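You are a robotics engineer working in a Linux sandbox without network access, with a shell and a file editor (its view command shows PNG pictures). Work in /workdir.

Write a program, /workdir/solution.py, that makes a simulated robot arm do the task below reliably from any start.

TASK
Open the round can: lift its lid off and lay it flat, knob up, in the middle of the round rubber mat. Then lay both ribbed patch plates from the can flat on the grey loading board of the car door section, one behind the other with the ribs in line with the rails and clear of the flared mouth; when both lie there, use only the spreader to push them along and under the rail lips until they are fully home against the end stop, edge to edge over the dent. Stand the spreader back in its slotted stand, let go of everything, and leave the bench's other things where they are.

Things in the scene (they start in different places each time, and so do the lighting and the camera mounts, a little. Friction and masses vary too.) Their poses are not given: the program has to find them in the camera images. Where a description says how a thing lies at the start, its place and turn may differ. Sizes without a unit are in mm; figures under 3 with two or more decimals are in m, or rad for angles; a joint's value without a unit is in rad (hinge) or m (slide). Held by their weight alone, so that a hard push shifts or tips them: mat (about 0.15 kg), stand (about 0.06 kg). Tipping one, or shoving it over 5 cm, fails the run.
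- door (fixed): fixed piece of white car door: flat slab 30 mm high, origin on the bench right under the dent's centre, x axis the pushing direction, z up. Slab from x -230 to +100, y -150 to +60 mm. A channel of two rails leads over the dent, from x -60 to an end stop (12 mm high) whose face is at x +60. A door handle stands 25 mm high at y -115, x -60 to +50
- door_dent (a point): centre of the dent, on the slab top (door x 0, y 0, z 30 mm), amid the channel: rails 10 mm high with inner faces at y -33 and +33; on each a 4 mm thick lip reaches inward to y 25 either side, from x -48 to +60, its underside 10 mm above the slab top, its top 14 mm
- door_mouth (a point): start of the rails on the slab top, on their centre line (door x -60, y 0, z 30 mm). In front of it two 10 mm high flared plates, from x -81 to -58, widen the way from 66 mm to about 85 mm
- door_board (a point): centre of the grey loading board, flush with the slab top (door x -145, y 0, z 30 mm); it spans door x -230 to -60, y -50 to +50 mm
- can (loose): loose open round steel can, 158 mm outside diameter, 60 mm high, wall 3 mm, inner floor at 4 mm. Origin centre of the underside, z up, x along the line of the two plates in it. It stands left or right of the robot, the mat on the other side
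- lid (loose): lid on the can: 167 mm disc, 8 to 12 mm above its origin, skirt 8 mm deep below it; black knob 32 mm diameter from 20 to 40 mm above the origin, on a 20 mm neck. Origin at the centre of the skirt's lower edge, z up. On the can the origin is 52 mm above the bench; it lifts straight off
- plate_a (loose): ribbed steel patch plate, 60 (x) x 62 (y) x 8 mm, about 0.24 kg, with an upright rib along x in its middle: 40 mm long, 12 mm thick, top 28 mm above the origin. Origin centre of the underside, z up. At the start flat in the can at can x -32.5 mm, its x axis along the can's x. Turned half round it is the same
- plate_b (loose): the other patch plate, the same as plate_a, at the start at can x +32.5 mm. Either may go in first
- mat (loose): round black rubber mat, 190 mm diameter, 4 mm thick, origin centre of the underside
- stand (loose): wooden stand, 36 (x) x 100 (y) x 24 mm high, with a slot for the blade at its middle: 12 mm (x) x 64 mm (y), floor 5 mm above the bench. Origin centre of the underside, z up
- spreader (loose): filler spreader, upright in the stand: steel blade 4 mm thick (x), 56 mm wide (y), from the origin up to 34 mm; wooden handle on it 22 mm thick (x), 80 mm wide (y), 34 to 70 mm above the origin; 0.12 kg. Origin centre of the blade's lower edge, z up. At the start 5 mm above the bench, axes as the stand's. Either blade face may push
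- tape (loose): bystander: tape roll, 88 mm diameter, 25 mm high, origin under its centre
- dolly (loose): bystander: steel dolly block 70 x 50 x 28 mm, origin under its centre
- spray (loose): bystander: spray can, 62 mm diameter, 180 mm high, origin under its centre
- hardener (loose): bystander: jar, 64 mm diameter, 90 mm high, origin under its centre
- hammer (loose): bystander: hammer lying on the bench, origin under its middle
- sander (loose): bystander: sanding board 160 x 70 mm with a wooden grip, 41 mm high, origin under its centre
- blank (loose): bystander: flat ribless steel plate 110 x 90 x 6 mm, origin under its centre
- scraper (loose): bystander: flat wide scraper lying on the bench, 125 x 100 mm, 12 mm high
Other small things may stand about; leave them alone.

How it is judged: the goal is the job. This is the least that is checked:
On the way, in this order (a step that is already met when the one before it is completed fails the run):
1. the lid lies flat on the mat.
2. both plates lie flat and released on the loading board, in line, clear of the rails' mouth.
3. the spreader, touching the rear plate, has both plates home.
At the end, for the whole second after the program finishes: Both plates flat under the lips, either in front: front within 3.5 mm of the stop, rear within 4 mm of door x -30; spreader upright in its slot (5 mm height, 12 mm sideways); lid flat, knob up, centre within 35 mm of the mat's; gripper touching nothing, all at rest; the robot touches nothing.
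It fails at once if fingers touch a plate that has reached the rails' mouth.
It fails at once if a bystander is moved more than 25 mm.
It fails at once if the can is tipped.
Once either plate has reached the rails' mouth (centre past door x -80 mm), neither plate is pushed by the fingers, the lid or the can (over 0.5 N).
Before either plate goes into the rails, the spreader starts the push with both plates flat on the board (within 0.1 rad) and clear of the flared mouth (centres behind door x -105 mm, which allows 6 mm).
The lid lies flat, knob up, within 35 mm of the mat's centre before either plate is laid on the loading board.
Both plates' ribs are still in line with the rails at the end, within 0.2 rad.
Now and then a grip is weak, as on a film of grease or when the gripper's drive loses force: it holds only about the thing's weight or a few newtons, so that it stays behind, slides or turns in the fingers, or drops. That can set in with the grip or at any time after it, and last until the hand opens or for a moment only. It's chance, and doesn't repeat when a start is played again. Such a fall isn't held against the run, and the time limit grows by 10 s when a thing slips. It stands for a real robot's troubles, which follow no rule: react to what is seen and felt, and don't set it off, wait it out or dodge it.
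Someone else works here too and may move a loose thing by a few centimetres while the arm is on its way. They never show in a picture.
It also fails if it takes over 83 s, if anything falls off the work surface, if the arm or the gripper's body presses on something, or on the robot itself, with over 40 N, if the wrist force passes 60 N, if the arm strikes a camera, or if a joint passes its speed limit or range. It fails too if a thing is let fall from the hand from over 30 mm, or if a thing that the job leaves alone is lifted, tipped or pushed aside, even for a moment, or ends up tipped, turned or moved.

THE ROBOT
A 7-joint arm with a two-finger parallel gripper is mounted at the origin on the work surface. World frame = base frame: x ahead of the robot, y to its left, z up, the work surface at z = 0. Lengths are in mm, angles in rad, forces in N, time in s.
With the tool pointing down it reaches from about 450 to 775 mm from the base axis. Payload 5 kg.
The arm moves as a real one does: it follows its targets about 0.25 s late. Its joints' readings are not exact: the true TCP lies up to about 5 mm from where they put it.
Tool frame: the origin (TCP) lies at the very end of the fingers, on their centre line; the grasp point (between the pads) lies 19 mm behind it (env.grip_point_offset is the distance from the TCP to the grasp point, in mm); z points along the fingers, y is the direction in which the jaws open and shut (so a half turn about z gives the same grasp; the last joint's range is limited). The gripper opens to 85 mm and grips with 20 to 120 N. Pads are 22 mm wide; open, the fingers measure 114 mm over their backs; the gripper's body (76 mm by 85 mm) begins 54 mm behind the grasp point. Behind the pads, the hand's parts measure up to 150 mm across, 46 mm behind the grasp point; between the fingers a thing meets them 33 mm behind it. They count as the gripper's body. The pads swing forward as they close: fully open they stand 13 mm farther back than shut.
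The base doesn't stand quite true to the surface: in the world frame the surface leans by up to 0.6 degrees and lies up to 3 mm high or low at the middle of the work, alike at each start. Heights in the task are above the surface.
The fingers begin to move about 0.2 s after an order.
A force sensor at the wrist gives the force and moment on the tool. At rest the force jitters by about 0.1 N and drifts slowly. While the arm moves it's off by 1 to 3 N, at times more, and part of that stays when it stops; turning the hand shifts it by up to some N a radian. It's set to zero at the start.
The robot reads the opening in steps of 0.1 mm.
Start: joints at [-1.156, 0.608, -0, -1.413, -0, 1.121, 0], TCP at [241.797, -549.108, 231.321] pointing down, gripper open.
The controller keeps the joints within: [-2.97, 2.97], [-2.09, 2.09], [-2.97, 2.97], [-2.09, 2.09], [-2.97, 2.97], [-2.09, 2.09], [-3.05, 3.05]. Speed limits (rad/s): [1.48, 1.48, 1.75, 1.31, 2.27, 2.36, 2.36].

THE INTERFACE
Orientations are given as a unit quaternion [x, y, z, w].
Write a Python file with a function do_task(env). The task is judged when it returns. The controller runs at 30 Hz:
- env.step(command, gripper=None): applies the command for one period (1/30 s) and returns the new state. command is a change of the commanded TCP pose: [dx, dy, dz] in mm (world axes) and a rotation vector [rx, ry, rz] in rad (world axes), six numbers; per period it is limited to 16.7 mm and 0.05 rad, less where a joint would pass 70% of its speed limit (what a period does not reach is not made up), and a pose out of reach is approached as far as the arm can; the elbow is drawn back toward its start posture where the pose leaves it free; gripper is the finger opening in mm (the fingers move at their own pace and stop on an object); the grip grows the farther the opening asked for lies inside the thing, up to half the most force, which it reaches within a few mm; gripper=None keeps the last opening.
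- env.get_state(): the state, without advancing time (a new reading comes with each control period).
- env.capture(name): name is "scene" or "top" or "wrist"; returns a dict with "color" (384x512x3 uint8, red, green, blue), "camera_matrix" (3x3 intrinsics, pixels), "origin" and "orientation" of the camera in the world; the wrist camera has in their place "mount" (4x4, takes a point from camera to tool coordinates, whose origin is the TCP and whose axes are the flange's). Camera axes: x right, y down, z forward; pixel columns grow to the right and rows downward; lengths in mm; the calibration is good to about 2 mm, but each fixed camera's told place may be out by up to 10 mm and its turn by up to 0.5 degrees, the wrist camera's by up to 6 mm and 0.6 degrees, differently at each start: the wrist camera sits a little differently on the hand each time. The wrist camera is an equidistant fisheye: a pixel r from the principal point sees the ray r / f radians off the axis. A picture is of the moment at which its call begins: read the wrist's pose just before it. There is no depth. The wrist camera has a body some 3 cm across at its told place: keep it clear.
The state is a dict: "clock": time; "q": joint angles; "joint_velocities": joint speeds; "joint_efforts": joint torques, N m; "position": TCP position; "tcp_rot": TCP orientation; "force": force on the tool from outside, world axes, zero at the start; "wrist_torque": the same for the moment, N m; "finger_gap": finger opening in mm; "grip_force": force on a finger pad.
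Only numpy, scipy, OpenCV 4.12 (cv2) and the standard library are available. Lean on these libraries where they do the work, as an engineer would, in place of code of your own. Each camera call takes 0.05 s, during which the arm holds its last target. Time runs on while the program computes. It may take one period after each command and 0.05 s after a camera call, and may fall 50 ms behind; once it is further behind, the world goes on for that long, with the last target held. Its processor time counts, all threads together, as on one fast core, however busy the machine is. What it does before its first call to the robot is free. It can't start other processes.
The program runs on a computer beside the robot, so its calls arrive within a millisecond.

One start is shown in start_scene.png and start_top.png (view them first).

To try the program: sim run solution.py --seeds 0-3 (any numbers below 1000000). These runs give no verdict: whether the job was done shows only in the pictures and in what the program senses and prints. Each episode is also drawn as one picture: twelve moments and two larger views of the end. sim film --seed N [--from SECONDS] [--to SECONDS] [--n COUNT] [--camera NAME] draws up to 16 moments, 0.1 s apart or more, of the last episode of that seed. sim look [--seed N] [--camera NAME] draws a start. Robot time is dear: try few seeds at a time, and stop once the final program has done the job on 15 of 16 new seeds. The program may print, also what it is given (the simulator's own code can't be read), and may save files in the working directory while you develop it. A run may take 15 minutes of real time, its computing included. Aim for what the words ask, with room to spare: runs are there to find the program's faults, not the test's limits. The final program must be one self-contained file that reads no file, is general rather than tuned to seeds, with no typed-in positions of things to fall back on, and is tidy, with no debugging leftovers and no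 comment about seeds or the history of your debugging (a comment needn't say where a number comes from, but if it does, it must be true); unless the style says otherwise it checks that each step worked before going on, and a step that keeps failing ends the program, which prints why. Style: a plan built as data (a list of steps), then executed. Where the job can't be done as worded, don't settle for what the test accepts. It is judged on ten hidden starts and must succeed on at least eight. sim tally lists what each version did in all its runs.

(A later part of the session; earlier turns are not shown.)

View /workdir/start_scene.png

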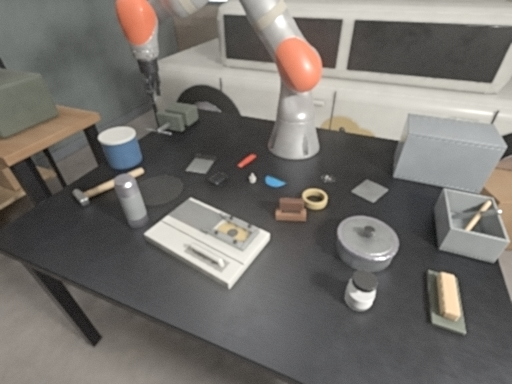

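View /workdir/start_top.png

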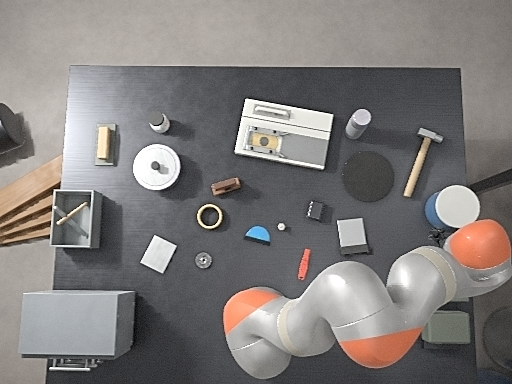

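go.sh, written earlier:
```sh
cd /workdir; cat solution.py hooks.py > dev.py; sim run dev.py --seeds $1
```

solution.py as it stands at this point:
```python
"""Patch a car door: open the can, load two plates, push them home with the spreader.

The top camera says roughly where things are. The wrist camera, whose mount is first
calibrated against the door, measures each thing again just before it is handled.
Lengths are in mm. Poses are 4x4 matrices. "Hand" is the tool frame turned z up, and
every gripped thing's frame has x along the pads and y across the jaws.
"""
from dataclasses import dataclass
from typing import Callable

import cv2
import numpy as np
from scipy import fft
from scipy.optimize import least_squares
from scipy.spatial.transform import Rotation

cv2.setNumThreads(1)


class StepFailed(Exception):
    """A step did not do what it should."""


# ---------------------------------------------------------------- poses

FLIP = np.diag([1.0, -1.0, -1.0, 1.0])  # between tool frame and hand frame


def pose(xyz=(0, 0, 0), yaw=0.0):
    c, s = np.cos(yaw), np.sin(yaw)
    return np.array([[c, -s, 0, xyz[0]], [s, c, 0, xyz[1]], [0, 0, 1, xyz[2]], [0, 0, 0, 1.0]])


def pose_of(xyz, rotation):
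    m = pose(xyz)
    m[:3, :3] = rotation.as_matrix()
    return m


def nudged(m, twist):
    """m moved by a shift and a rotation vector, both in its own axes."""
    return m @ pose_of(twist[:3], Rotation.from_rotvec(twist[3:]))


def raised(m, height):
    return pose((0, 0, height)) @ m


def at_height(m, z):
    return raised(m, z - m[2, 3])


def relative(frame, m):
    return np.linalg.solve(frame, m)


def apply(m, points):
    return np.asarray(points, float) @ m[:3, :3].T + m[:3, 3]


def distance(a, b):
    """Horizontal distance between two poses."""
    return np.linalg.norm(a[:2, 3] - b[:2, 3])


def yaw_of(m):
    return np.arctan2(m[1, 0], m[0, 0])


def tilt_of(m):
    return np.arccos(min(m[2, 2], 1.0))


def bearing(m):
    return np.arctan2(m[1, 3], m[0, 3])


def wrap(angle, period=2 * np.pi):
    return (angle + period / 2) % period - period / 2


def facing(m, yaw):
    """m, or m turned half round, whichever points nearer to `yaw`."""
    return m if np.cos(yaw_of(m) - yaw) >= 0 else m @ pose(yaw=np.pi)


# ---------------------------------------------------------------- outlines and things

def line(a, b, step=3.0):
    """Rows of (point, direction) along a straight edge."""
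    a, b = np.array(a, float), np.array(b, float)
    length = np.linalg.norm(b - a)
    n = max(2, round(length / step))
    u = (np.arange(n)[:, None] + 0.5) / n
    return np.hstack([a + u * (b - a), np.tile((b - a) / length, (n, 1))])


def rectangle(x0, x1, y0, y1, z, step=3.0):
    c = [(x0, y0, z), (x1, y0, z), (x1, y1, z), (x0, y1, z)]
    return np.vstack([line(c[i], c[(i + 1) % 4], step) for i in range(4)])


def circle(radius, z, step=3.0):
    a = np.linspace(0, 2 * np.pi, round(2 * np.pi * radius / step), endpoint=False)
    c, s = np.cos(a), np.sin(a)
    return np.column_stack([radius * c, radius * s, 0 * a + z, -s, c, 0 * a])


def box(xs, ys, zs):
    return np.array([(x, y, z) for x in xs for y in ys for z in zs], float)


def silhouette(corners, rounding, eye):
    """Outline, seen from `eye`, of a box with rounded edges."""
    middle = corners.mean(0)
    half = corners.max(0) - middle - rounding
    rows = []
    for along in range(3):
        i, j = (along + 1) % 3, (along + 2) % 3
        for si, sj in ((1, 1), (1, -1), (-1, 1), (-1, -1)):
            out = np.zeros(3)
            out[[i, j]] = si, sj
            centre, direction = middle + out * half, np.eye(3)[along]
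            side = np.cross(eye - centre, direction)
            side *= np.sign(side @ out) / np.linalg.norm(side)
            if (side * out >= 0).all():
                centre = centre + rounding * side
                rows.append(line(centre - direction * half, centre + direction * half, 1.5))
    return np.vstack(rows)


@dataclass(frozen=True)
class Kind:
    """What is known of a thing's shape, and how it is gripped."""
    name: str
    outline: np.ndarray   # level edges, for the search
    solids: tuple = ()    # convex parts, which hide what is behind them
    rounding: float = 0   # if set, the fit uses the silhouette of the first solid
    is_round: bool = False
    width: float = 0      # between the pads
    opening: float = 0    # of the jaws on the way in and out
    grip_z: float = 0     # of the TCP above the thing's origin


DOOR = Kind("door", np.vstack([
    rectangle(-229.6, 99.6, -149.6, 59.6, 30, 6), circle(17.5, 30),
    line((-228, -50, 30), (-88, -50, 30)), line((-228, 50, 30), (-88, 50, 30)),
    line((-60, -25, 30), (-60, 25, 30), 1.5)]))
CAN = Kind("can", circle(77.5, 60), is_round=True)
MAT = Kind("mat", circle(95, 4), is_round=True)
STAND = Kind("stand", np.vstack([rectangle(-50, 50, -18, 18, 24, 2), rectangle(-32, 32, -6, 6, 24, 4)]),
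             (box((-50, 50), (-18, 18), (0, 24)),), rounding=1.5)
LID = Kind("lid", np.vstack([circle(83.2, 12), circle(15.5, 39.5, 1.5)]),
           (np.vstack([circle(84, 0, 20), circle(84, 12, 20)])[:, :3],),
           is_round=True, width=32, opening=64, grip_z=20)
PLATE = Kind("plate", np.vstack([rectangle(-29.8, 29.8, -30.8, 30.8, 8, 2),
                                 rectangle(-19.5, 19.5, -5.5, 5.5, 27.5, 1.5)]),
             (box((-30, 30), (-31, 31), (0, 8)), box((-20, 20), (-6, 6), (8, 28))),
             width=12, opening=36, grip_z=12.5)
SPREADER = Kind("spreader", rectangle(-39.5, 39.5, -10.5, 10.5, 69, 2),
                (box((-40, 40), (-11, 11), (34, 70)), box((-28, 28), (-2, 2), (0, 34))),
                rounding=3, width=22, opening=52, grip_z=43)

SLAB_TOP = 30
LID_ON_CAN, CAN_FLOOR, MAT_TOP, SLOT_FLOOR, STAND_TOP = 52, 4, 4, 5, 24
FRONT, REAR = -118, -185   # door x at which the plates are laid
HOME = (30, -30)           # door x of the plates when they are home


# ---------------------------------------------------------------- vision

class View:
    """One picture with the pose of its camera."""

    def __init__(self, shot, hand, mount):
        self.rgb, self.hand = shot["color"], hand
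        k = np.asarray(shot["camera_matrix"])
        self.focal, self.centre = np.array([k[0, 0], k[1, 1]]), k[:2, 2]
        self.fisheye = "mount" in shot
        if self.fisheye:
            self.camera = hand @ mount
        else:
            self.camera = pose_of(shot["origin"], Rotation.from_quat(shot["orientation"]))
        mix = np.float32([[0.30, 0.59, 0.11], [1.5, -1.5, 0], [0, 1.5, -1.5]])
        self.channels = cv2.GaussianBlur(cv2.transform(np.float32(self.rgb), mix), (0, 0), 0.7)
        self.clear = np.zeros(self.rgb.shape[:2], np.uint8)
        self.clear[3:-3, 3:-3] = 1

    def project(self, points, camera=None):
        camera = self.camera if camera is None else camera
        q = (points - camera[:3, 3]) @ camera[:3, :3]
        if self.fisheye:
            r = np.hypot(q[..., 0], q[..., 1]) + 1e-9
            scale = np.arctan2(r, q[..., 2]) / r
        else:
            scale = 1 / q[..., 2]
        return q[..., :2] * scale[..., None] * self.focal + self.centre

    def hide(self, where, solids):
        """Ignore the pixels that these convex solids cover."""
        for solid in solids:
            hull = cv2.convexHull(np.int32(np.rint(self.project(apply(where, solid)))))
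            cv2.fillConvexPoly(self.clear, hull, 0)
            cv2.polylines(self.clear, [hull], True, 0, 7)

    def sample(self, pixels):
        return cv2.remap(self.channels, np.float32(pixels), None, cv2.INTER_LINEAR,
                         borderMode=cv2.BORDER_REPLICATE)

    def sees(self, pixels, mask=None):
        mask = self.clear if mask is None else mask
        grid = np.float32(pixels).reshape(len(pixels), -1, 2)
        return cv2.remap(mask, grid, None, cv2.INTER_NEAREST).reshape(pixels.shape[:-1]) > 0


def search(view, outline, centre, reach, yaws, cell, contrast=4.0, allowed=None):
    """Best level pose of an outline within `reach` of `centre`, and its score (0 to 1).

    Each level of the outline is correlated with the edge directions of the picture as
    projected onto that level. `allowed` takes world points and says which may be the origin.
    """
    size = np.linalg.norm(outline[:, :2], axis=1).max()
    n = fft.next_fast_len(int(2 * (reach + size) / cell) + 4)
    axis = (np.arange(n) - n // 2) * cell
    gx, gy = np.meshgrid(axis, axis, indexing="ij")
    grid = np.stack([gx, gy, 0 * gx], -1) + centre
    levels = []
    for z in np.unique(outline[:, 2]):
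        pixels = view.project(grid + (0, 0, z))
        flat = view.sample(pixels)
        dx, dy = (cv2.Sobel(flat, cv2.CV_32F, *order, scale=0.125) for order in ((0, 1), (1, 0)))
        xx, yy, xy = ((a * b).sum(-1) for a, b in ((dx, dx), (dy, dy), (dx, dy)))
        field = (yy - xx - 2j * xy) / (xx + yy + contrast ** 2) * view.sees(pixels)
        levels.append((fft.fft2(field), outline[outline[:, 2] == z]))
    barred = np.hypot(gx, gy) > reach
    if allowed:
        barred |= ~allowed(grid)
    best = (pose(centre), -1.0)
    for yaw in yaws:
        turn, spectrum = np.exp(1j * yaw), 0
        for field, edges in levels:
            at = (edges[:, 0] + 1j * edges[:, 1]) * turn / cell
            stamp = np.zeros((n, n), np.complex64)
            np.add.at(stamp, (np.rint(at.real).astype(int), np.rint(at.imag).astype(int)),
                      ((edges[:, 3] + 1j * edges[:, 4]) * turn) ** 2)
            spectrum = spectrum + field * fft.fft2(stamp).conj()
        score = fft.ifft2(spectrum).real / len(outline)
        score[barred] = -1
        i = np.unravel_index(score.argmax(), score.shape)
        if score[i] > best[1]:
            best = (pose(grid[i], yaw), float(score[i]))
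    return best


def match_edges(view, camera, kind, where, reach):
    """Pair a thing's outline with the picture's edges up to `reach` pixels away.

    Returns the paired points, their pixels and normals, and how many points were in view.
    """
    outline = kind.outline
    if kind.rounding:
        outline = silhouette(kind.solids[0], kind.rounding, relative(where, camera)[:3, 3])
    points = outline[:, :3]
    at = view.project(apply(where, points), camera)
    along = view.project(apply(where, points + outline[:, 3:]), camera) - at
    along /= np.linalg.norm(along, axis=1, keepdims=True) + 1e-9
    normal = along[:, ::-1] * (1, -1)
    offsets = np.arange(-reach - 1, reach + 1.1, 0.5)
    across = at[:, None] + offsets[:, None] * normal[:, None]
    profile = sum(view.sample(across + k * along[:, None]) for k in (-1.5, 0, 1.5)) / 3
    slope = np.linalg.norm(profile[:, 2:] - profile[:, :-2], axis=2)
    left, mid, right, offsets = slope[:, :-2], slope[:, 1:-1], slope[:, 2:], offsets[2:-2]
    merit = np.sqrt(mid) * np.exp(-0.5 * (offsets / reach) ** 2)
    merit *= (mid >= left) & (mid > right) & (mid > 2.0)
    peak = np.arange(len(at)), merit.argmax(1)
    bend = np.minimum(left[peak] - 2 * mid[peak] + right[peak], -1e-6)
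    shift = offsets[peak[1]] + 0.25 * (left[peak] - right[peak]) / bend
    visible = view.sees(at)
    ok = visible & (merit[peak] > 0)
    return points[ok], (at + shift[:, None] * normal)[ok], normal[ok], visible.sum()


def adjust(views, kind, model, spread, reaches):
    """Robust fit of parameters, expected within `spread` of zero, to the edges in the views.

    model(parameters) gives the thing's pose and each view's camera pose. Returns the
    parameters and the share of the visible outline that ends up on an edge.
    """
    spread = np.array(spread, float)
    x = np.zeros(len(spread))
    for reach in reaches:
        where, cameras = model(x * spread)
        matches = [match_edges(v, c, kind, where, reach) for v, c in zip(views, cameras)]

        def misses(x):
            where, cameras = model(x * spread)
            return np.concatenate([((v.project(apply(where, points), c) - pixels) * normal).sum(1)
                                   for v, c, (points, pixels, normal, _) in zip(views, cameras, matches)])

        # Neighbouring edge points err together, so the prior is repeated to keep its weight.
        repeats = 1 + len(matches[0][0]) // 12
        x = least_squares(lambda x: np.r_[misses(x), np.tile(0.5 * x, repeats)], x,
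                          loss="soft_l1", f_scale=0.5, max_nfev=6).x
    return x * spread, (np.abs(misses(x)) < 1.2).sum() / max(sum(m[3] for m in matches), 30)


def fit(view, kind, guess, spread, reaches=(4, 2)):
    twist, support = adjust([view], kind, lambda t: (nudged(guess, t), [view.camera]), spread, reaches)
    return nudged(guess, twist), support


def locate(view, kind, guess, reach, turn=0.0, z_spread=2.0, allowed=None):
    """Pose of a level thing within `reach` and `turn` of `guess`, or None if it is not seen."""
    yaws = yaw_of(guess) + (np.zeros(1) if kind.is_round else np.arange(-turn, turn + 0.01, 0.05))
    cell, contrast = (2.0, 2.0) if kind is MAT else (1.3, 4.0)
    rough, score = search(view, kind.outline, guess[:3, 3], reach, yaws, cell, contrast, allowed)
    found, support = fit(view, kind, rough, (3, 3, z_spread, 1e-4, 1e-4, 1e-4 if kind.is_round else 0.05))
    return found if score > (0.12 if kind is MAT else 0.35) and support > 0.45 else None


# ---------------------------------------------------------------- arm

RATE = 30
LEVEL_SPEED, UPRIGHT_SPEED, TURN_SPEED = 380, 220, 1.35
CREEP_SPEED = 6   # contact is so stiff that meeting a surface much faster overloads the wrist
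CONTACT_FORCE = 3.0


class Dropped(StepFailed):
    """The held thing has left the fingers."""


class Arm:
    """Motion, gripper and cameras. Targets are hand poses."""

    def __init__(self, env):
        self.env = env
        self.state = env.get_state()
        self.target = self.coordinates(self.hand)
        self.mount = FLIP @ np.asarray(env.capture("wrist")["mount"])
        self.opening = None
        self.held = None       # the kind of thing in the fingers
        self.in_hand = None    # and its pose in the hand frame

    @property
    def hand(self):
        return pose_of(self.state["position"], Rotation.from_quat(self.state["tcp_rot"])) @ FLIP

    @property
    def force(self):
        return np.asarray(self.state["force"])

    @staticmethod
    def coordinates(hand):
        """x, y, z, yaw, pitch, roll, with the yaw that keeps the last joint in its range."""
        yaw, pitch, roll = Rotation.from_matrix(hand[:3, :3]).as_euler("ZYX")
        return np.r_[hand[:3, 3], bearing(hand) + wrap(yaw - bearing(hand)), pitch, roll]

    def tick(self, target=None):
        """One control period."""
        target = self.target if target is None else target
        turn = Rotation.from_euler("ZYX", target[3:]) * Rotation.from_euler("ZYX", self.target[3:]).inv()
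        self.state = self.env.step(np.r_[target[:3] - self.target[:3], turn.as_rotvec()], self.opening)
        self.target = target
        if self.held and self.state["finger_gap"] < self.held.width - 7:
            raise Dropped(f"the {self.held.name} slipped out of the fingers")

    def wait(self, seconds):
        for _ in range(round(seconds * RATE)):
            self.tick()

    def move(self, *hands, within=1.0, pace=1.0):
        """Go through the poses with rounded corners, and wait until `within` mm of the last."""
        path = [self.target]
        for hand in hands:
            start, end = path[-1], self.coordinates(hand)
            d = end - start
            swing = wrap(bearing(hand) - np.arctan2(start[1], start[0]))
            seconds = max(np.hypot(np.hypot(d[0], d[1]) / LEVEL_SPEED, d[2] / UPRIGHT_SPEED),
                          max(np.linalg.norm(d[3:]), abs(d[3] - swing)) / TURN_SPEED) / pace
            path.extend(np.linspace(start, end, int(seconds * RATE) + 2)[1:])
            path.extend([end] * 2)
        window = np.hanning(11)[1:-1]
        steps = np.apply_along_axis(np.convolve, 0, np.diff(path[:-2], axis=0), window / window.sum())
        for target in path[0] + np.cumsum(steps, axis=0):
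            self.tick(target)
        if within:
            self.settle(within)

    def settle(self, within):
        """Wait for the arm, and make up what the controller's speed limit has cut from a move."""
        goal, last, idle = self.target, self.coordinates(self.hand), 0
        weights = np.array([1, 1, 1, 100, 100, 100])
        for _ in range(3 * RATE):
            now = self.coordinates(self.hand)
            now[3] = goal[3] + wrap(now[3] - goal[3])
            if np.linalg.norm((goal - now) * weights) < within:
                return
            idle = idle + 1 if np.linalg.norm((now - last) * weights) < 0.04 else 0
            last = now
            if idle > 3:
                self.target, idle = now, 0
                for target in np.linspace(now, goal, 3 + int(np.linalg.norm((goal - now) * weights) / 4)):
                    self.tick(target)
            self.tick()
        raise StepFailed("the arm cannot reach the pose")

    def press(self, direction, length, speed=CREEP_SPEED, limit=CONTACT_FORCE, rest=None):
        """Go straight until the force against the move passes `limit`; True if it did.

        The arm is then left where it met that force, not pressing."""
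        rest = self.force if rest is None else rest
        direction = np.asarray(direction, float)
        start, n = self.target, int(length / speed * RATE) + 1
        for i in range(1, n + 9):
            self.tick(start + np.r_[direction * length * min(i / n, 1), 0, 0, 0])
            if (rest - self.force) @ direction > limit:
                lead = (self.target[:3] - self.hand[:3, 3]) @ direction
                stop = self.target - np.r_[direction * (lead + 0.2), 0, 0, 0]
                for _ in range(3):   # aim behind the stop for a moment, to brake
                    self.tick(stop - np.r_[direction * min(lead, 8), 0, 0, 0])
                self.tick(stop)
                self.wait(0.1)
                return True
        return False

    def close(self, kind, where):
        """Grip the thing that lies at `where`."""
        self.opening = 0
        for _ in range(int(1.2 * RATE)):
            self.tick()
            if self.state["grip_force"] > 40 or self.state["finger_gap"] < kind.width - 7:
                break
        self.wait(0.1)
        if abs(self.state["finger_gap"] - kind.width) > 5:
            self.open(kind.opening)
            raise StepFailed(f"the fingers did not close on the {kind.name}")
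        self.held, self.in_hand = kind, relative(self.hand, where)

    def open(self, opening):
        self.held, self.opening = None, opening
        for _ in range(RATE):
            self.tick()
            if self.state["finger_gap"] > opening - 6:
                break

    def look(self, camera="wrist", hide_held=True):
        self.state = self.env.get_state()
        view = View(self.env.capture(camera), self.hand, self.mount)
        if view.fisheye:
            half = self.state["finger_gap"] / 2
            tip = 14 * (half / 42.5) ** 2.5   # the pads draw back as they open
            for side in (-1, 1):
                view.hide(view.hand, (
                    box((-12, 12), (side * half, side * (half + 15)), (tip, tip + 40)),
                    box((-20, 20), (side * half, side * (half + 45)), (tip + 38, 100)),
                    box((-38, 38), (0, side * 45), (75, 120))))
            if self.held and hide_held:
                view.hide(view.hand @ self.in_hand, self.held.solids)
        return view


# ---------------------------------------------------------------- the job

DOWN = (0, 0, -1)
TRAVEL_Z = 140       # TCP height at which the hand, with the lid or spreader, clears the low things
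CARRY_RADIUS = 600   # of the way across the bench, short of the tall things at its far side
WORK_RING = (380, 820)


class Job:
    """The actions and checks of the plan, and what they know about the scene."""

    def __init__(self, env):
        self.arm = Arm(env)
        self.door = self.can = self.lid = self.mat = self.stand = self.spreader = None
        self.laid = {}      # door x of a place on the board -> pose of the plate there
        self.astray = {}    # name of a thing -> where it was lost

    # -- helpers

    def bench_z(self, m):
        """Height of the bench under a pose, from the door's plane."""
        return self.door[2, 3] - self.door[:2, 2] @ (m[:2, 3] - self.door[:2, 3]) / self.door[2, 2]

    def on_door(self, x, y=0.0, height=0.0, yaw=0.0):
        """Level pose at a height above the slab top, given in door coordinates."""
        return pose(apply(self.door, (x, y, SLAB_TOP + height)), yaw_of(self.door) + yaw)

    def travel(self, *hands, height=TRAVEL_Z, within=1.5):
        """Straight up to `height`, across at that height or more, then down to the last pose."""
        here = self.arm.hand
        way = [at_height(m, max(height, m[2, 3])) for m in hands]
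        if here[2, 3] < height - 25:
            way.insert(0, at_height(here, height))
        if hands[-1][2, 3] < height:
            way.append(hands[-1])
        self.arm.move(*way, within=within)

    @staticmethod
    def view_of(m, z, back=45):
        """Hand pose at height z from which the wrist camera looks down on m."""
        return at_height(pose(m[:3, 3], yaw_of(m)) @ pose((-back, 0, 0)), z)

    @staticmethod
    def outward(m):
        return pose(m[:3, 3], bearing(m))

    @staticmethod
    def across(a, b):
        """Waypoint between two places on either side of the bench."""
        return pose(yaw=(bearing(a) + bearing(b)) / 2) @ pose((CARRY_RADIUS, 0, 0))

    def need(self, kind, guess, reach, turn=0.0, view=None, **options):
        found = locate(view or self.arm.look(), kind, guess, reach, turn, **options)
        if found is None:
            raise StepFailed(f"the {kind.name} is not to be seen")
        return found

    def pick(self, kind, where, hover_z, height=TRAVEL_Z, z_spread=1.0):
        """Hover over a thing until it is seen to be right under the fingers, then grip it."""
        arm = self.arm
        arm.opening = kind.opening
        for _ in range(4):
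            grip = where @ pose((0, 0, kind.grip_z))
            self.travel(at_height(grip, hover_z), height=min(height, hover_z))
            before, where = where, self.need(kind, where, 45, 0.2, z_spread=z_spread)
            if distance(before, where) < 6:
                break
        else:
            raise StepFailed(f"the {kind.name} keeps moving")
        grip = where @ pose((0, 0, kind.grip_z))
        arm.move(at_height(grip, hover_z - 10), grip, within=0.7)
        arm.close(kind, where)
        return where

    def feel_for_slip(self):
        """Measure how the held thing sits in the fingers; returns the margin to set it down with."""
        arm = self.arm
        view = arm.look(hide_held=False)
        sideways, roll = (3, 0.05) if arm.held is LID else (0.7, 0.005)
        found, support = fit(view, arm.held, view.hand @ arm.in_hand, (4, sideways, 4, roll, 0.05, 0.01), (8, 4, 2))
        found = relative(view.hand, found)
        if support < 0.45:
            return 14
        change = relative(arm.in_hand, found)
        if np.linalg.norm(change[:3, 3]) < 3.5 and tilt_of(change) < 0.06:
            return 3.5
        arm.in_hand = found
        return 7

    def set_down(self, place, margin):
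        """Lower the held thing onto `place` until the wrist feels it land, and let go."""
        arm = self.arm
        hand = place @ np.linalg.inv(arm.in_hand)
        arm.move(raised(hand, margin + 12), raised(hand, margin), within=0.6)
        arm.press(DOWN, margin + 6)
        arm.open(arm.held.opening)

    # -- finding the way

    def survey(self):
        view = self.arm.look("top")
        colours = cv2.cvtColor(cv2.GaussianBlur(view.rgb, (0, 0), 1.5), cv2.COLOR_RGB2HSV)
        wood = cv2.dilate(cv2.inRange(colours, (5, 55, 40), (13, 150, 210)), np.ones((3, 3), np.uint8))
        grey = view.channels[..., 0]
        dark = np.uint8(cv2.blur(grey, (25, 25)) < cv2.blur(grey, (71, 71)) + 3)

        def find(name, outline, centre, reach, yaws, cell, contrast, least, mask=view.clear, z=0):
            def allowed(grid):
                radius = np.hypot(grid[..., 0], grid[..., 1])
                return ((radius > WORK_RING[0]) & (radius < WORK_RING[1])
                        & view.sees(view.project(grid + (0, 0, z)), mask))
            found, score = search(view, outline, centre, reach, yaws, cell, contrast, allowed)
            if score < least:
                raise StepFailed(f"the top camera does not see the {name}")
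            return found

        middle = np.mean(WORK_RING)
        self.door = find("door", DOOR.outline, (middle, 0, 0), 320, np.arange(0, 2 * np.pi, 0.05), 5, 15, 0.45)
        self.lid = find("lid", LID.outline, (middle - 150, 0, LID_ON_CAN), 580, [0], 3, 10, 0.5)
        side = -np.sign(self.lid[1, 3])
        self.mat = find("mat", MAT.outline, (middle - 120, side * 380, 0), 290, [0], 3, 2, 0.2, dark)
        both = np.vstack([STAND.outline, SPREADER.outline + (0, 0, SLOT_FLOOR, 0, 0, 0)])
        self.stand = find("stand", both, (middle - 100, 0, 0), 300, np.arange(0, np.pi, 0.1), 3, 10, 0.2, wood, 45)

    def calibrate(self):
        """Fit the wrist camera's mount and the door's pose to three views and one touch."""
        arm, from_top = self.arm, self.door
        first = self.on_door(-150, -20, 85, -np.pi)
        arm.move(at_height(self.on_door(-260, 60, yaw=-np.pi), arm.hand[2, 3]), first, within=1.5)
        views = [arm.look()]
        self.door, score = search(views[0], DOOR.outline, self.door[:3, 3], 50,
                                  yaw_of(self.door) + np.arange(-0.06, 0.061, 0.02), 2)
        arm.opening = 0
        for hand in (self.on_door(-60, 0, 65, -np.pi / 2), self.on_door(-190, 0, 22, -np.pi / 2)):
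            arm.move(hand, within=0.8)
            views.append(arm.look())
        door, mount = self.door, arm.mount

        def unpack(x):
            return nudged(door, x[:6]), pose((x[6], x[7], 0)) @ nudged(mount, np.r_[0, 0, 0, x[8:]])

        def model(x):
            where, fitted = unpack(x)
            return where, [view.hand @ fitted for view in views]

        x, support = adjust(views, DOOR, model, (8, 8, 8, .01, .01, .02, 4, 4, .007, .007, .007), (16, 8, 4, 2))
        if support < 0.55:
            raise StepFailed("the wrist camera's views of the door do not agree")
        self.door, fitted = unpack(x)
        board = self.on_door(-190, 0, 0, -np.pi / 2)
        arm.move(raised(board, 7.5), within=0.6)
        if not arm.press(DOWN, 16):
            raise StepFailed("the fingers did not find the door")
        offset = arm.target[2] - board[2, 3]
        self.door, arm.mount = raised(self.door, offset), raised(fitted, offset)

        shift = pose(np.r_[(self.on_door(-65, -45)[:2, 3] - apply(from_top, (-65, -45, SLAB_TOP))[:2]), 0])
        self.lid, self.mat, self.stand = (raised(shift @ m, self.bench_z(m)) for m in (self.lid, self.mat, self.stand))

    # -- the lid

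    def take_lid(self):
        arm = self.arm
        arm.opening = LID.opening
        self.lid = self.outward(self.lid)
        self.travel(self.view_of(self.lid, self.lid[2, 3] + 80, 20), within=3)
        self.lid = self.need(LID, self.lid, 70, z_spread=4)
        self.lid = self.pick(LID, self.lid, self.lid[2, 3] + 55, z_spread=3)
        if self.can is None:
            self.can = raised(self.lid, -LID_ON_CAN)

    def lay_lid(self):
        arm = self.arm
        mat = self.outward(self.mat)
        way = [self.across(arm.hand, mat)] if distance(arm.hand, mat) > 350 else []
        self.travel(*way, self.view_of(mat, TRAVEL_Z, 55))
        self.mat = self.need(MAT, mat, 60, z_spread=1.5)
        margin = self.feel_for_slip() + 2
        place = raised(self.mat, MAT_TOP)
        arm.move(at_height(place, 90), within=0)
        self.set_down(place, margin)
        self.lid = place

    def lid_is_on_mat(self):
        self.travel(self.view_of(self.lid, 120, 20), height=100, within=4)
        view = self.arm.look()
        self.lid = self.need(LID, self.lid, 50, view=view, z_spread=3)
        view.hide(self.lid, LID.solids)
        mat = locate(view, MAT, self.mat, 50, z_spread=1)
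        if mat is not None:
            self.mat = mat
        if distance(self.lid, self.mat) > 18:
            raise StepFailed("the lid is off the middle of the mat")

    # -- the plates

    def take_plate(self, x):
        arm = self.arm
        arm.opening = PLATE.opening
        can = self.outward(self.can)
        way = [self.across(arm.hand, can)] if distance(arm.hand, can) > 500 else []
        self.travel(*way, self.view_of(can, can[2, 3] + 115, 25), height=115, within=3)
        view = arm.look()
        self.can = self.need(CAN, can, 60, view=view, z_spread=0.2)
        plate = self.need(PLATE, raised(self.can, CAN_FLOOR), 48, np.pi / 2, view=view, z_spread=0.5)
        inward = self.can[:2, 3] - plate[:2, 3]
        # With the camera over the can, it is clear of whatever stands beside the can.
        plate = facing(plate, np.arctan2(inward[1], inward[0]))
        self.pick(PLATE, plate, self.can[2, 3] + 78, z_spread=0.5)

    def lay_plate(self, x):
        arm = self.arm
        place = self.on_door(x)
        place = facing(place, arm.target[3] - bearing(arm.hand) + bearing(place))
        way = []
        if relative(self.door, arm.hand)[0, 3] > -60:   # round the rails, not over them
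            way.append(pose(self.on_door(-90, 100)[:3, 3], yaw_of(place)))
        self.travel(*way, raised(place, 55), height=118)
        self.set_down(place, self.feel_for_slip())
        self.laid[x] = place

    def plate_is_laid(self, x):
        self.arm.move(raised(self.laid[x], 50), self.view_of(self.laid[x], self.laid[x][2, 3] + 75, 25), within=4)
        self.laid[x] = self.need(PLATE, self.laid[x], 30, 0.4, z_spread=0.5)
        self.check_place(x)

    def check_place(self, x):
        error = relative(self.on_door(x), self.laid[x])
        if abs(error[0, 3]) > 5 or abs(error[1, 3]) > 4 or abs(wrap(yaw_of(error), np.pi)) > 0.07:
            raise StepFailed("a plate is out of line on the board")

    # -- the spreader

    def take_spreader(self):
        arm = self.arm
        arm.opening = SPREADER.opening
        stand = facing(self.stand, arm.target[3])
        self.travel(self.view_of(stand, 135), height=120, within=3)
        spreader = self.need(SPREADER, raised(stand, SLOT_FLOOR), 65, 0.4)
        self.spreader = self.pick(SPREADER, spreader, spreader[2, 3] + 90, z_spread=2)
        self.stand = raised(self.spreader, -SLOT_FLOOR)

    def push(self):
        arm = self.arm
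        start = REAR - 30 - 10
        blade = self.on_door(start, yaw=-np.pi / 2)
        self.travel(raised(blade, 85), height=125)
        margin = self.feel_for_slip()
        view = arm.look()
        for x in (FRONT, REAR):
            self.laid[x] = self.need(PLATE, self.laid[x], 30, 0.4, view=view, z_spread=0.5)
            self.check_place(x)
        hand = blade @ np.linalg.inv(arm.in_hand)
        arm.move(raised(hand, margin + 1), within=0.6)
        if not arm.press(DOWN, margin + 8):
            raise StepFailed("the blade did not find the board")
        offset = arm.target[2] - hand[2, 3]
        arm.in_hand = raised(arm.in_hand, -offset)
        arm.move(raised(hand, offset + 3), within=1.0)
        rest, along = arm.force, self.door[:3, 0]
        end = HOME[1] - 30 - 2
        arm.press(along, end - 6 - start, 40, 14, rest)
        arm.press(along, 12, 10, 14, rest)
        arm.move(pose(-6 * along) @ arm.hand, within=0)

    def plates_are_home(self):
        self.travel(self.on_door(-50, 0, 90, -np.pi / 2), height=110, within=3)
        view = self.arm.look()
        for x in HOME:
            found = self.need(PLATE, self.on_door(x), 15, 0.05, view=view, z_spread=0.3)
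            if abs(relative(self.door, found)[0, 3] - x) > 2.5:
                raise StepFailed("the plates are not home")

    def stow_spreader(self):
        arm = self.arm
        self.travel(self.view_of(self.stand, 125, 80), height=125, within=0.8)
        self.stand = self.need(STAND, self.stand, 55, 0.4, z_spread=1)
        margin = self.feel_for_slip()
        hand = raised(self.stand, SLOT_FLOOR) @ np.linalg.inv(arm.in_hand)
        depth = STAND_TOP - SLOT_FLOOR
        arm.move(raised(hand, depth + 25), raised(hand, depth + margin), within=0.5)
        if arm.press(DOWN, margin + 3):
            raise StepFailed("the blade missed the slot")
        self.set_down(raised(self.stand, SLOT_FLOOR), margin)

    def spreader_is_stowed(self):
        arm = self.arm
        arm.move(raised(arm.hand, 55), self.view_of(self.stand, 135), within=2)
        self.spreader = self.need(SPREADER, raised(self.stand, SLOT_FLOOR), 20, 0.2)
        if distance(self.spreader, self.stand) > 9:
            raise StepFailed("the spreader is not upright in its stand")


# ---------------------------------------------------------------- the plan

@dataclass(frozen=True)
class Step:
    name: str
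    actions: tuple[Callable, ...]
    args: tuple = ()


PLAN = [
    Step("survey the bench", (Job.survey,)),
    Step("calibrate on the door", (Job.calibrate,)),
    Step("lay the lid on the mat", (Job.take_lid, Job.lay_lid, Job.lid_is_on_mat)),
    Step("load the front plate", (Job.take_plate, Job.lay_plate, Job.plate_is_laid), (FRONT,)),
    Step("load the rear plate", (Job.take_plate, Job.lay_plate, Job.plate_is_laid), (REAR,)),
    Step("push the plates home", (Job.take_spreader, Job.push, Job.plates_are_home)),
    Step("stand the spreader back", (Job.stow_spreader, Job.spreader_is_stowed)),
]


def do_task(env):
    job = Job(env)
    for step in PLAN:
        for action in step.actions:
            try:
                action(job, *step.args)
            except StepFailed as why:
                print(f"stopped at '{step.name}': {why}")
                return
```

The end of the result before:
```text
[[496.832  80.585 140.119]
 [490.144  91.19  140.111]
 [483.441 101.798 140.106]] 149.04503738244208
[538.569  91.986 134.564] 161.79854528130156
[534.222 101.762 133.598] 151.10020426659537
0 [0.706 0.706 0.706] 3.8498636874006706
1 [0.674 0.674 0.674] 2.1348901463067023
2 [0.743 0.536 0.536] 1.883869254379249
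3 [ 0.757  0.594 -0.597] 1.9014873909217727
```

```bash
cd /workdir; python3 - <<'E'
s=open('solution.py').read()
def rep(a,b,n=1):
    global s
    assert s.count(a)==n,(a,s.count(a))
    s=s.replace(a,b)
rep("np.hanning(11)","np.hanning(7)")
rep('''
SLAB_TOP = 30
''','''
SLAB_TOP = 30
''')
rep('''HOME = (30, -30)           # door x of the plates when they are home
''','''REAR_HOME = -30            # door x of the rear plate when both are home


def shifted(outline, x=0, z=0):
    return outline + (x, 0, z, 0, 0, 0)


PLATES_IN_CAN = np.vstack([shifted(PLATE.outline, x, CAN_FLOOR) for x in (-32.5, 32.5)])
PLATES_IN_RAILS = Kind("pair of plates", np.vstack(
    [shifted(RIB, x) for x in (0, 60)] + [line((x, -23, 8), (x, 23, 8), 1) for x in (-30, 30)]))
STOWED = np.vstack([SPREADER.outline, rectangle(-49.5, 49.5, -17.5, 17.5, STAND_TOP - SLOT_FLOOR)])
''')
rep('''PLATE = Kind("plate", np.vstack([rectangle(-29.8, 29.8, -30.8, 30.8, 8, 2),
                                 rectangle(-19.5, 19.5, -5.5, 5.5, 27.5, 1.5)]),''','''RIB = rectangle(-19.5, 19.5, -5.5, 5.5, 27.5, 1.5)
PLATE = Kind("plate", np.vstack([rectangle(-29.8, 29.8, -30.8, 30.8, 8, 2), RIB]),''')
a=s.index("    def pick(self");b=s.index("    def set_down")
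s=s[:a]+'''    def pick(self, kind, where, find, back, above):
        """Hover by a thing until `find` sees it where it was expected, then grip it."""
        arm = self.arm
        arm.opening = kind.opening
        for i in range(4):
            hover = self.view_of(where, where[2, 3] + above, back)
            if i == 0:
                self.travel(hover, within=3)
            else:
                arm.move(hover, within=3)
            before, where = where, find(where)
            if distance(before, where) < 16 and abs(wrap(yaw_of(where) - yaw_of(before))) < 0.25:
                break
        else:
            raise StepFailed(f"the {kind.name} does not stay put")
        grip = where @ pose((0, 0, kind.grip_z))
        arm.move(where @ pose((0, 0, above - 12)), where @ pose((0, 0, above - 12)), grip, within=1.5)
        arm.close(kind, where)
        return where

    def feel_for_slip(self):
        """Check how the held thing sits in the fingers; returns the margin to set it down with."""
        arm = self.arm
        view = arm.look(hide_held=False)
        sideways, roll = (2, 0.03) if arm.held is LID else (0.7, 0.005)
        expected = view.hand @ arm.in_hand
        found, support = fit(view, arm.held, expected, (2, sideways, 2, roll, 0.02, 0.01), (2, 2))
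        if support > 0.7 and abs(found[2, 3] - expected[2, 3]) < 2:
            return 3.5
        tries = [fit(view, arm.held, raised(expected, -slide), (3, sideways, 3, roll, 0.1, 0.01), (5, 2))
                 for slide in (0, 4, 8, 13, 19)]
        found, best = max(tries, key=lambda t: t[1])
        if best < max(0.55, support):
            return 14
        arm.in_hand = relative(view.hand, found)
        return 8

'''+s[b:]
rep("raised(hand, margin), within=0.6)\n        arm.press(DOWN, margin + 6)","raised(hand, margin), within=1.0)\n        arm.press(DOWN, margin + 6)")
rep('''        both = np.vstack([STAND.outline, SPREADER.outline + (0, 0, SLOT_FLOOR, 0, 0, 0)])
        self.stand = find("stand", both, (middle - 100, 0, 0), 300, np.arange(0, np.pi, 0.1), 3, 10, 0.2, wood, 45)''',
'''        self.spreader = find("spreader", STOWED, (middle - 100, 0, SLOT_FLOOR), 300,
                             np.arange(0, np.pi, 0.1), 3, 10, 0.2, wood, 40)''')
rep("        self.lid, self.mat, self.stand = (raised(shift @ m, self.bench_z(m)) for m in (self.lid, self.mat, self.stand))",
"""        self.top_shift = shift
        self.lid, self.mat, self.spreader = (raised(shift @ m, self.bench_z(m))
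                                             for m in (self.lid, self.mat, self.spreader))""")
a=s.index("    def take_lid");b=s.index("    def lay_lid")
s=s[:a]+'''    def take_lid(self):
        self.lid = self.pick(LID, self.outward(self.lid), lambda m: self.need(LID, m, 70, z_spread=4), 5, 65)
        if self.can is None:
            self.can = raised(self.lid, -LID_ON_CAN)

'''+s[b:]
a=s.index("    def take_plate");b=s.index("    def lay_plate")
s=s[:a]+'''    def expect_plates(self):
        """Guess from the top camera how the plates lie in the can, to arrive turned the right way."""
        centre = relative(self.top_shift, self.can)[:3, 3]
        pair, _ = search(self.arm.look("top"), PLATES_IN_CAN, centre, 12, np.arange(0, np.pi, 0.08), 2.5, 8)
        self.can = facing(pose(self.can[:3, 3], yaw_of(pair)), bearing(self.can))

    def find_in_can(self, expected):
        """A plate in the can, turned so that the camera will be over the can, clear of what is beside it."""
        view = self.arm.look()
        can = self.need(CAN, self.can, 60, view=view, z_spread=0.2)
        floor = raised(can, CAN_FLOOR)
        expected = can @ relative(self.can, expected)
        self.can = can
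        plate = locate(view, PLATE, expected, 14, 0.3, z_spread=0.5, least=0.55)
        if plate is None:
            plate = self.need(PLATE, floor, 48, np.pi / 2, view=view, z_spread=0.5)
        inward = can[:2, 3] - plate[:2, 3]
        return facing(plate, np.arctan2(inward[1], inward[0]))

    def take_plate(self, x):
        plate = self.can @ pose((-32.5, 0, CAN_FLOOR))
        plate = self.pick(PLATE, plate, self.find_in_can, 5, 78)
        self.can = pose(self.can[:3, 3], yaw_of(plate) + np.pi)

'''+s[b:]
rep("def locate(view, kind, guess, reach, turn=0.0, z_spread=2.0, allowed=None):","def locate(view, kind, guess, reach, turn=0.0, z_spread=2.0, least=0.35, allowed=None):")
rep("score > (0.12 if kind is MAT else 0.35)","score > (0.12 if kind is MAT else least)")
a=s.index("    def take_spreader");b=s.index("    def push")
s=s[:a]+'''    def find_spreader(self, expected):
        view = self.arm.look()
        yaws = yaw_of(expected) + np.arange(-0.4, 0.41, 0.05)
        rough, _ = search(view, STOWED, expected[:3, 3], 65, yaws, 1.3)
        return self.need(SPREADER, rough, 7, 0.1, view=view, z_spread=1)

    def take_spreader(self):
        self.spreader = self.pick(SPREADER, facing(self.spreader, self.arm.target[3]), self.find_spreader, 55, 110)
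        self.stand = raised(self.spreader, -SLOT_FLOOR)

'''+s[b:]
rep("end = HOME[1] - 30 - 2","end = REAR_HOME - 30 - 2")
rep("arm.press(along, end - 6 - start, 40, 14, rest)\n        arm.press(along, 12, 10, 14, rest)","arm.press(along, end - 3 - start, 42, 10, rest)\n        arm.press(along, 9, 10, 10, rest)\n        self.blade_x = relative(self.door, arm.hand @ arm.in_hand)[0, 3]")
a=s.index("    def plates_are_home");b=s.index("    def stow_spreader")
s=s[:a]+'''    def plates_are_home(self):
        self.travel(self.on_door(-20, 60, 90, -np.pi / 2), height=120, within=4)
        found = self.need(PLATES_IN_RAILS, self.on_door(REAR_HOME), 20, z_spread=0.3)
        if abs(relative(self.door, found)[0, 3] - REAR_HOME) > 2.5:
            raise StepFailed("the plates are not home")

'''+s[b:]
rep('''        arm.move(raised(arm.hand, 55), self.view_of(self.stand, 135), within=2)
        self.spreader = self.need(SPREADER, raised(self.stand, SLOT_FLOOR), 20, 0.2)''','''        self.spreader = raised(self.stand, SLOT_FLOOR)
        arm.move(raised(arm.hand, 50), self.view_of(self.spreader, self.spreader[2, 3] + 110, 55), within=3)
        self.spreader = self.find_spreader(self.spreader)''')
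rep("Job.lid_is_on_mat)),","Job.lid_is_on_mat, Job.expect_plates)),")
open('solution.py','w').write(s)
E
rm data/run_*; sh go.sh 2-3; cat data/run_*.txt
```

```text
seed 2: ran (24.6 s, 0.22 s of it while the program computed)
  peaks (forces smoothed over 0.04 s; joint_speed as a share of its limit): {'wrist_N': 19.5, 'joint_speed': 0.61}; upsets: ['mat was moved 19 mm at 13.8 s']
  printed:
    stopped at 'load the front plate': the plate slipped out of the fingers
    tag 17548 t=23.3
seed 3: ran (71.82 s, 0.27 s of it while the program computed)
  peaks (forces smoothed over 0.04 s; joint_speed as a share of its limit): {'wrist_N': 26.89, 'joint_speed': 0.68}; upsets: ['mat was moved 25 mm at 1.1 s']
  printed:
    tag 18805 t=70.4
seed 2 drawn, picture: /workdir/pics/film_5_2.png
seed 3 drawn, picture: /workdir/pics/film_5_3.png
2 run
  0.0 survey ()
  0.0    search n=344 [620.  15.   0.] [ 0.   0.  80.2] 0.82
  0.0    search n=239 [ 510. -441.   52.] [0. 0. 0.] 0.86
  0.0    search n=199 [471. 239.   0.] [0. 0. 0.] 0.68
  0.0    search n=190 [431.  27.   5.] [ 0.   0.  80.2] 0.55
  0.0 calibrate ()
  2.8    search n=344 [610.  13.   0.] [ 0.   0.  80.2] 0.45
  5.8    fit door [610.7   8.7   4.1] [-0.1 -0.3 80.4] sup 0.93 [-4.11 -1.43  4.13 -0.   -0.01  0.    4.43  2.06 -0.    0.   -0.  ]
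  8.0    press -> True [ 578.9 -178.8   34.4] [-0.  -0.  -9.6] F [0.1 0.1 0.2] gap 0.0 grip 0 [16]
  8.0 take_lid ()
  9.9    search n=239 [ 500.9 -447.3   54.7] [  0.    0.  -41.8] 0.69
  9.9    fit lid [ 500.7 -447.2   53.9] [  0.    0.  -41.8] sup 0.95 inhand [  5.5  -1.6 -67.9] [ 0.  -0.  -0.2]
 11.4    close -> None [ 500.9 -447.3   74.2] [  0.   -0.  -41.8] F [-0.5  0.4  7.3] gap 30.0 grip 59 []
 11.4 lay_lid ()
 14.5    search n=199 [481.9 222.7   6.2] [ 0.   0.  26.7] 0.49
 14.5    fit mat [480.8 222.4   5.4] [ 0.   0.  26.7] sup 0.71 inhand [  67.2  -16.3 -134.6] [-0.  -0.   0.1]
 14.5    fit lid [412.9 207.6 120. ] [ 0.   0.6 26.7] sup 0.97 inhand [ -0.1   0.5 -20. ] [0.  0.6 0. ]
 14.5    feel_for_slip -> 3.5 [413.2 207.2 140. ] [ 0.   0.  26.7] F [-0.3  0.3 -1.6] gap 30.0 grip 59 []
 17.4    press -> True [481.  222.5  29.6] [ 0.  -0.  26.7] F [-0.8  0.4 -0.2] gap 30.0 grip 59 [11.5]
 17.8 lid_is_on_mat ()
 18.8    search n=239 [480.8 222.4   9.4] [ 0.   0.  26.7] 0.86
 18.8    fit lid [481.1 222.3   9.5] [ 0.  -0.  26.7] sup 0.99 inhand [  18.    -0.1 -108. ] [0. 0. 0.]
 18.8    search n=199 [476.8 220.4   5.4] [ 0.   0.  26.7] 0.70
 18.8    fit mat [477.1 222.4   4.2] [ 0.  -0.  26.7] sup 0.89 inhand [  14.5    1.7 -113.3] [0. 0. 0.]
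 18.8 expect_plates ()
 18.8    search n=376 [ 509.9 -440.9    1.9] [  0.    0.  123.8] 0.53
 18.8 take_plate (-118,)
 21.3    search n=162 [ 500.7 -448.5    1.9] [  0.    0.  -56.2] 0.69
 21.3    fit can [ 500.8 -448.1    2. ] [ -0.    0.  -56.2] sup 0.78 inhand [ 38.6  -0.6 -84.5] [ 0. -0. -0.]
 21.3    search n=188 [ 484.1 -419.8    6. ] [  0.    0.  -56.2] 0.82
 21.3    fit plate [ 483.5 -419.2    5.7] [ -0.   -0.  -57.5] sup 0.97 inhand [  5.    1.1 -80.8] [ 0.  -0.  -1.3]
 22.9    close -> None [ 483.6 -419.3   18.5] [  0.   -0.  -57.5] F [-0.8  0.   6.1] gap 10.4 grip 61 []
 22.9 lay_plate (-118,)
 23.3 !! the plate slipped out of the fingers
 23.3 end
  0.0 survey ()
  0.0    search n=344 [615.  60.   0.] [ 0.   0.  91.7] 0.86
  0.0    search n=239 [483. 444.  52.] [0. 0. 0.] 0.85
  0.0    search n=199 [ 537. -326.    0.] [0. 0. 0.] 0.79
  0.0    search n=190 [425. -39.   5.] [  0.    0.  120.3] 0.53
  0.0 calibrate ()
  2.9    search n=344 [615.  68.   0.] [ 0.   0.  91.7] 0.37
  5.9    fit door [614.8  67.2   7.7] [-0.1 -0.3 91.7] sup 0.93 [-0.84  0.22  7.74 -0.   -0.01  0.   -0.41  2.11  0.    0.01  0.  ]
  8.6    press -> True [ 620.4 -122.9   35. ] [-0.  -0.   1.7] F [-0.2 -0.1 -0.1] gap 0.0 grip 0 [16]
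  8.6 take_lid ()
 11.3    search n=239 [485.4 452.3  59.7] [ 0.   0.  43.1] 0.65
 11.3    fit lid [485.  452.4  59.3] [ 0.   0.  43.1] sup 0.97 inhand [  8.3   1.  -67. ] [-0.  -0.   0.1]
 12.9    close -> None [485.1 452.5  79.6] [-0. -0. 43.] F [-1.1 -1.2  7.6] gap 30.0 grip 59 []
 12.9 lay_lid ()
 16.0    search n=199 [ 528.8 -297.     3.6] [  0.    0.  -30.7] 0.36
 16.0    fit mat [ 527.4 -297.     5. ] [  0.   -0.  -30.7] sup 0.64 inhand [  36.    12.8 -134.9] [ 0.  -0.  -0.1]
 16.0    fit lid [ 489.5 -289.9  119.9] [  0.    0.7 -30.6] sup 0.96 inhand [ -0.3   0.  -20. ] [0.1 0.7 0. ]
 16.0    feel_for_slip -> 3.5 [ 489.7 -290.1  139.9] [ -0.    0.  -30.6] F [-0.3 -0.2 -2.4] gap 30.0 grip 59 []
 19.1    press -> True [ 527.5 -297.1   27.7] [ -0.   -0.  -30.7] F [-0.1  0.1 -1.4] gap 30.0 grip 59 [11.5]
 19.5 lid_is_on_mat ()
 20.5    search n=239 [ 527.4 -298.3    9. ] [  0.    0.  -30.7] 0.90
 20.5    fit lid [ 527.3 -297.5    7.3] [  0.    0.  -30.7] sup 0.97 inhand [  17.9   -0.5 -110.3] [-0.  0.  0.]
 20.5    search n=199 [ 527.4 -295.     5. ] [  0.    0.  -30.7] 0.71
 20.5    fit mat [ 525.8 -294.3    1.2] [ -0.   -0.  -30.7] sup 0.92 inhand [  15.     1.5 -116.3] [-0.  0.  0.]
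 20.5 expect_plates ()
 20.5    search n=376 [482.7 442.9   7.3] [  0.    0.  155.8] 0.54
 20.5 take_plate (-118,)
 23.4    search n=162 [485.  452.4   7.3] [  0.    0.  -24.2] 0.68
 23.4    fit can [484.9 451.7   7.3] [ -0.    0.  -24.2] sup 0.93 inhand [ 37.5  -0.2 -84.6] [ 0. -0. -0.]
 23.4    search n=188 [454.  466.3  11.3] [  0.    0.  -24.2] 0.84
 23.4    fit plate [454.5 465.7  11.2] [ -0.   -0.  -22.5] sup 0.90 inhand [  4.    0.2 -80.7] [ 0.  -0.   1.6]
 24.9    close -> None [454.6 465.8  23.9] [  0.   -0.  -22.5] F [-1.  -1.1  6.2] gap 10.4 grip 62 []
 24.9 lay_plate (-118,)
 28.9    fit plate [617.4 -50.1  75.4] [ -0.1  -0.2 -88.5] sup 0.97 inhand [ -0.6   0.3 -14.8] [-0.1 -0.2 -0.2]
 28.9    fit plate [617.9 -52.4  80.9] [ -0.   -1.4 -88.5] sup 0.98 inhand [ 1.7  0.7 -9.3] [-0.  -1.4 -0.2]
 28.9    fit plate [617.4 -53.7  74.4] [  0.   -4.1 -88.2] sup 0.91 inhand [  3.    0.2 -15.8] [ 0.  -4.1  0.1]
 28.9    fit plate [617.3 -51.1  76.6] [  0.1   7.2 -88.1] sup 0.91 inhand [  0.4   0.2 -13.6] [0.1 7.2 0.2]
 28.9    fit plate [616.6 -49.2  64.4] [  0.   -0.2 -88.1] sup 0.68 inhand [ -1.5  -0.5 -25.8] [ 0.  -0.2  0.2]
 28.9    fit plate [616.4 -50.7  59.9] [ -0.2   2.1 -88. ] sup 0.42 inhand [  0.   -0.8 -30.3] [-0.2  2.1  0.3]
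 28.9    feel_for_slip -> 8 [617.1 -50.7  90.2] [  0.   -0.  -88.3] F [ 0.1 -0.1 -3.1] gap 10.4 grip 60 []
 31.0    press -> True [617.6 -49.5  48.1] [  0.1   1.4 -88.1] F [ 0.1  0.  -2.9] gap 10.4 grip 60 [14]
 31.4 plate_is_laid (-118,)
 32.2    search n=188 [617.  -48.4  35.3] [  0.    0.  -88.3] 0.81
 32.2    fit plate [617.6 -49.2  35. ] [ -0.   -0.  -87.9] sup 0.91 inhand [ 20.9  -0.9 -72.5] [-0.  -0.   0.4]
 32.2 take_plate (-185,)
 36.5    search n=162 [484.9 451.7   7.3] [  0.    0.  157.5] 0.70
 36.5    fit can [484.5 452.2   7.2] [ -0.    0.  157.5] sup 0.82 inhand [ 38.2  -0.5 -84.8] [-0.   0.   0.1]
 36.5    search n=188 [515.8 441.   11.2] [  0.    0.  157.5] 0.72
 36.5    fit plate [516.2 440.2  11. ] [ -0.   -0.  157.5] sup 0.90 inhand [  4.3  -1.5 -81. ] [-0.   0.   0.1]
 38.0    close -> None [516.4 440.3  23.8] [  0.    0.  157.5] F [-1.2 -1.1  5.6] gap 10.4 grip 62 []
 38.0 lay_plate (-185,)
 41.9    fit plate [ 618.9 -117.3   76.1] [-0.  -0.6 91.7] sup 1.00 inhand [ -0.3   0.4 -13.7] [-0.  -0.6 -0. ]
 41.9    feel_for_slip -> 3.5 [ 619.3 -117.    89.8] [ 0.   0.  91.7] F [-0.1 -0.7 -2. ] gap 10.4 grip 61 []
 43.9    press -> True [ 620.5 -118.1   47.2] [-0.   0.  91.7] F [-0.5 -0.2 -2. ] gap 10.4 grip 61 [9.5]
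 44.3 plate_is_laid (-185,)
 45.1    search n=188 [ 620.2 -116.6   34.9] [ 0.   0.  91.7] 0.81
 45.1    fit plate [ 620.5 -117.    34.3] [-0.   0.  91.8] sup 0.73 inhand [ 23.7  -0.  -72.7] [ 0.  -0.   0.1]
 45.1 take_spreader ()
 47.7    search n=190 [426.1 -28.1   9.9] [  0.    0.  117.5] 0.82
 47.7    search n=100 [424.8 -25.5   9.9] [  0.    0.  117.5] 0.83
 47.7    fit spreader [425.  -26.6   9.4] [ -0.   -0.  117.9] sup 0.82 inhand [  61.7   -0.6 -110.5] [-0.  0. -2.]
 49.4    close -> None [425.1 -26.6  52.6] [ -0.    0.  117.9] F [-1.5 -0.3 10.6] gap 21.1 grip 58 []
 49.4 push ()
 51.9    fit spreader [ 620.5 -158.2   80.1] [0.  0.5 2.4] sup 0.91 inhand [ -0.1  -0.9 -40. ] [0.  0.5 0.2]
 51.9    fit spreader [ 619.8 -158.2   76.4] [-0.  -0.4  2.1] sup 1.00 inhand [ -0.8  -0.8 -43.8] [-0.  -0.4 -0.1]
 51.9    fit spreader [ 619.8 -158.2   75.4] [-0.1 -0.6  2.1] sup 1.00 inhand [ -0.8  -0.8 -44.7] [-0.1 -0.6 -0.1]
 51.9    fit spreader [ 619.9 -158.2   75.3] [-0.1 -0.8  2.2] sup 1.00 inhand [ -0.7  -0.8 -44.8] [-0.1 -0.8 -0. ]
 51.9    fit spreader [ 618.5 -157.8   66.1] [-0.1 -0.2  2.2] sup 0.75 inhand [ -2.2  -0.3 -54. ] [-0.1 -0.2  0. ]
 51.9    fit spreader [ 617.7 -157.4   58.4] [-0.1 -0.   2.2] sup 0.69 inhand [ -2.9   0.1 -61.7] [-0.1 -0.   0. ]
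 51.9    feel_for_slip -> 8 [ 620.6 -157.4  120.1] [-0.   0.   2.2] F [ 0.2 -0.2 -0.9] gap 20.9 grip 59 []
 51.9    search n=188 [617.6 -49.2  35. ] [  0.    0.  -87.9] 0.76
 51.9    fit plate [617.1 -50.1  34.8] [  0.  -0. -88.] sup 0.90 inhand [  0.1 107.5 -85.1] [  0.   0. -90.]
 51.9    search n=188 [ 620.5 -117.    34.3] [ 0.   0.  91.8] 0.51
 51.9    fit plate [ 619.8 -117.1   34.2] [-0.   0.  91.9] sup 0.80 inhand [  0.4  40.4 -85.7] [-0.  -0.  89.9]
 54.6    press -> True [ 622.5 -157.1   79.4] [0.  0.4 1.8] F [-0.2  0.1 -0.7] gap 20.9 grip 59 [16]
 59.1    press -> False [617.8   1.1  83.1] [0.  0.4 1.8] F [ 0.  -0.8 -1.3] gap 20.9 grip 59 [160, 42, 10]
 60.1    press -> True [617.6   6.3  83.1] [0.  0.4 1.8] F [-0.1 -0.6 -1.1] gap 20.9 grip 59 [9, 10, 10]
 60.2 plates_are_home ()
 62.0    search n=224 [615.6  39.6  35.7] [ 0.   0.  91.7] 0.69
 62.0    fit pair of plates [615.5  38.4  35.6] [ 0.   0.  91.2] sup 0.71 inhand [ 57.1  -6.1 -89.7] [-0.  -0.  89.5]
 62.0 stow_spreader ()
 64.4    search n=174 [426.3 -27.9   4.4] [  0.    0.  117.9] 0.95
 64.4    fit stand [426.4 -27.9   4.9] [ -0.   -0.  117.5] sup 1.00 inhand [  77.9    0.3 -120.1] [-0.  0. -0.]
 64.4    fit spreader [463.4 -97.6  81.2] [ -0.1   0.4 117.7] sup 0.96 inhand [ -1.   -0.5 -43.8] [-0.1  0.4  0.1]
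 64.4    feel_for_slip -> 3.5 [462.5 -97.  125. ] [  0.   -0.  117.6] F [-0.2 -0.6 -0.9] gap 20.9 grip 59 []
 66.9    press -> False [425.1 -27.3  70.8] [  0.    0.4 117.6] F [-0.2 -0.2 -0.9] gap 20.9 grip 59 [6.5]
 69.0    press -> True [425.1 -27.3  53. ] [  0.    0.4 117.6] F [-0.2 -0.3 -0.8] gap 20.9 grip 59 [9.5]
 69.4 spreader_is_stowed ()
 70.4    search n=190 [426.4 -27.9   9.9] [  0.    0.  117.5] 0.81
 70.4    search n=100 [426.4 -29.2   9.9] [  0.    0.  117.5] 0.85
 70.4    fit spreader [426.1 -29.3   7.7] [ -0.    0.  117.4] sup 0.89 inhand [  51.5    1.  -111.2] [ 0.  -0.  -0.1]
 70.4 end
```

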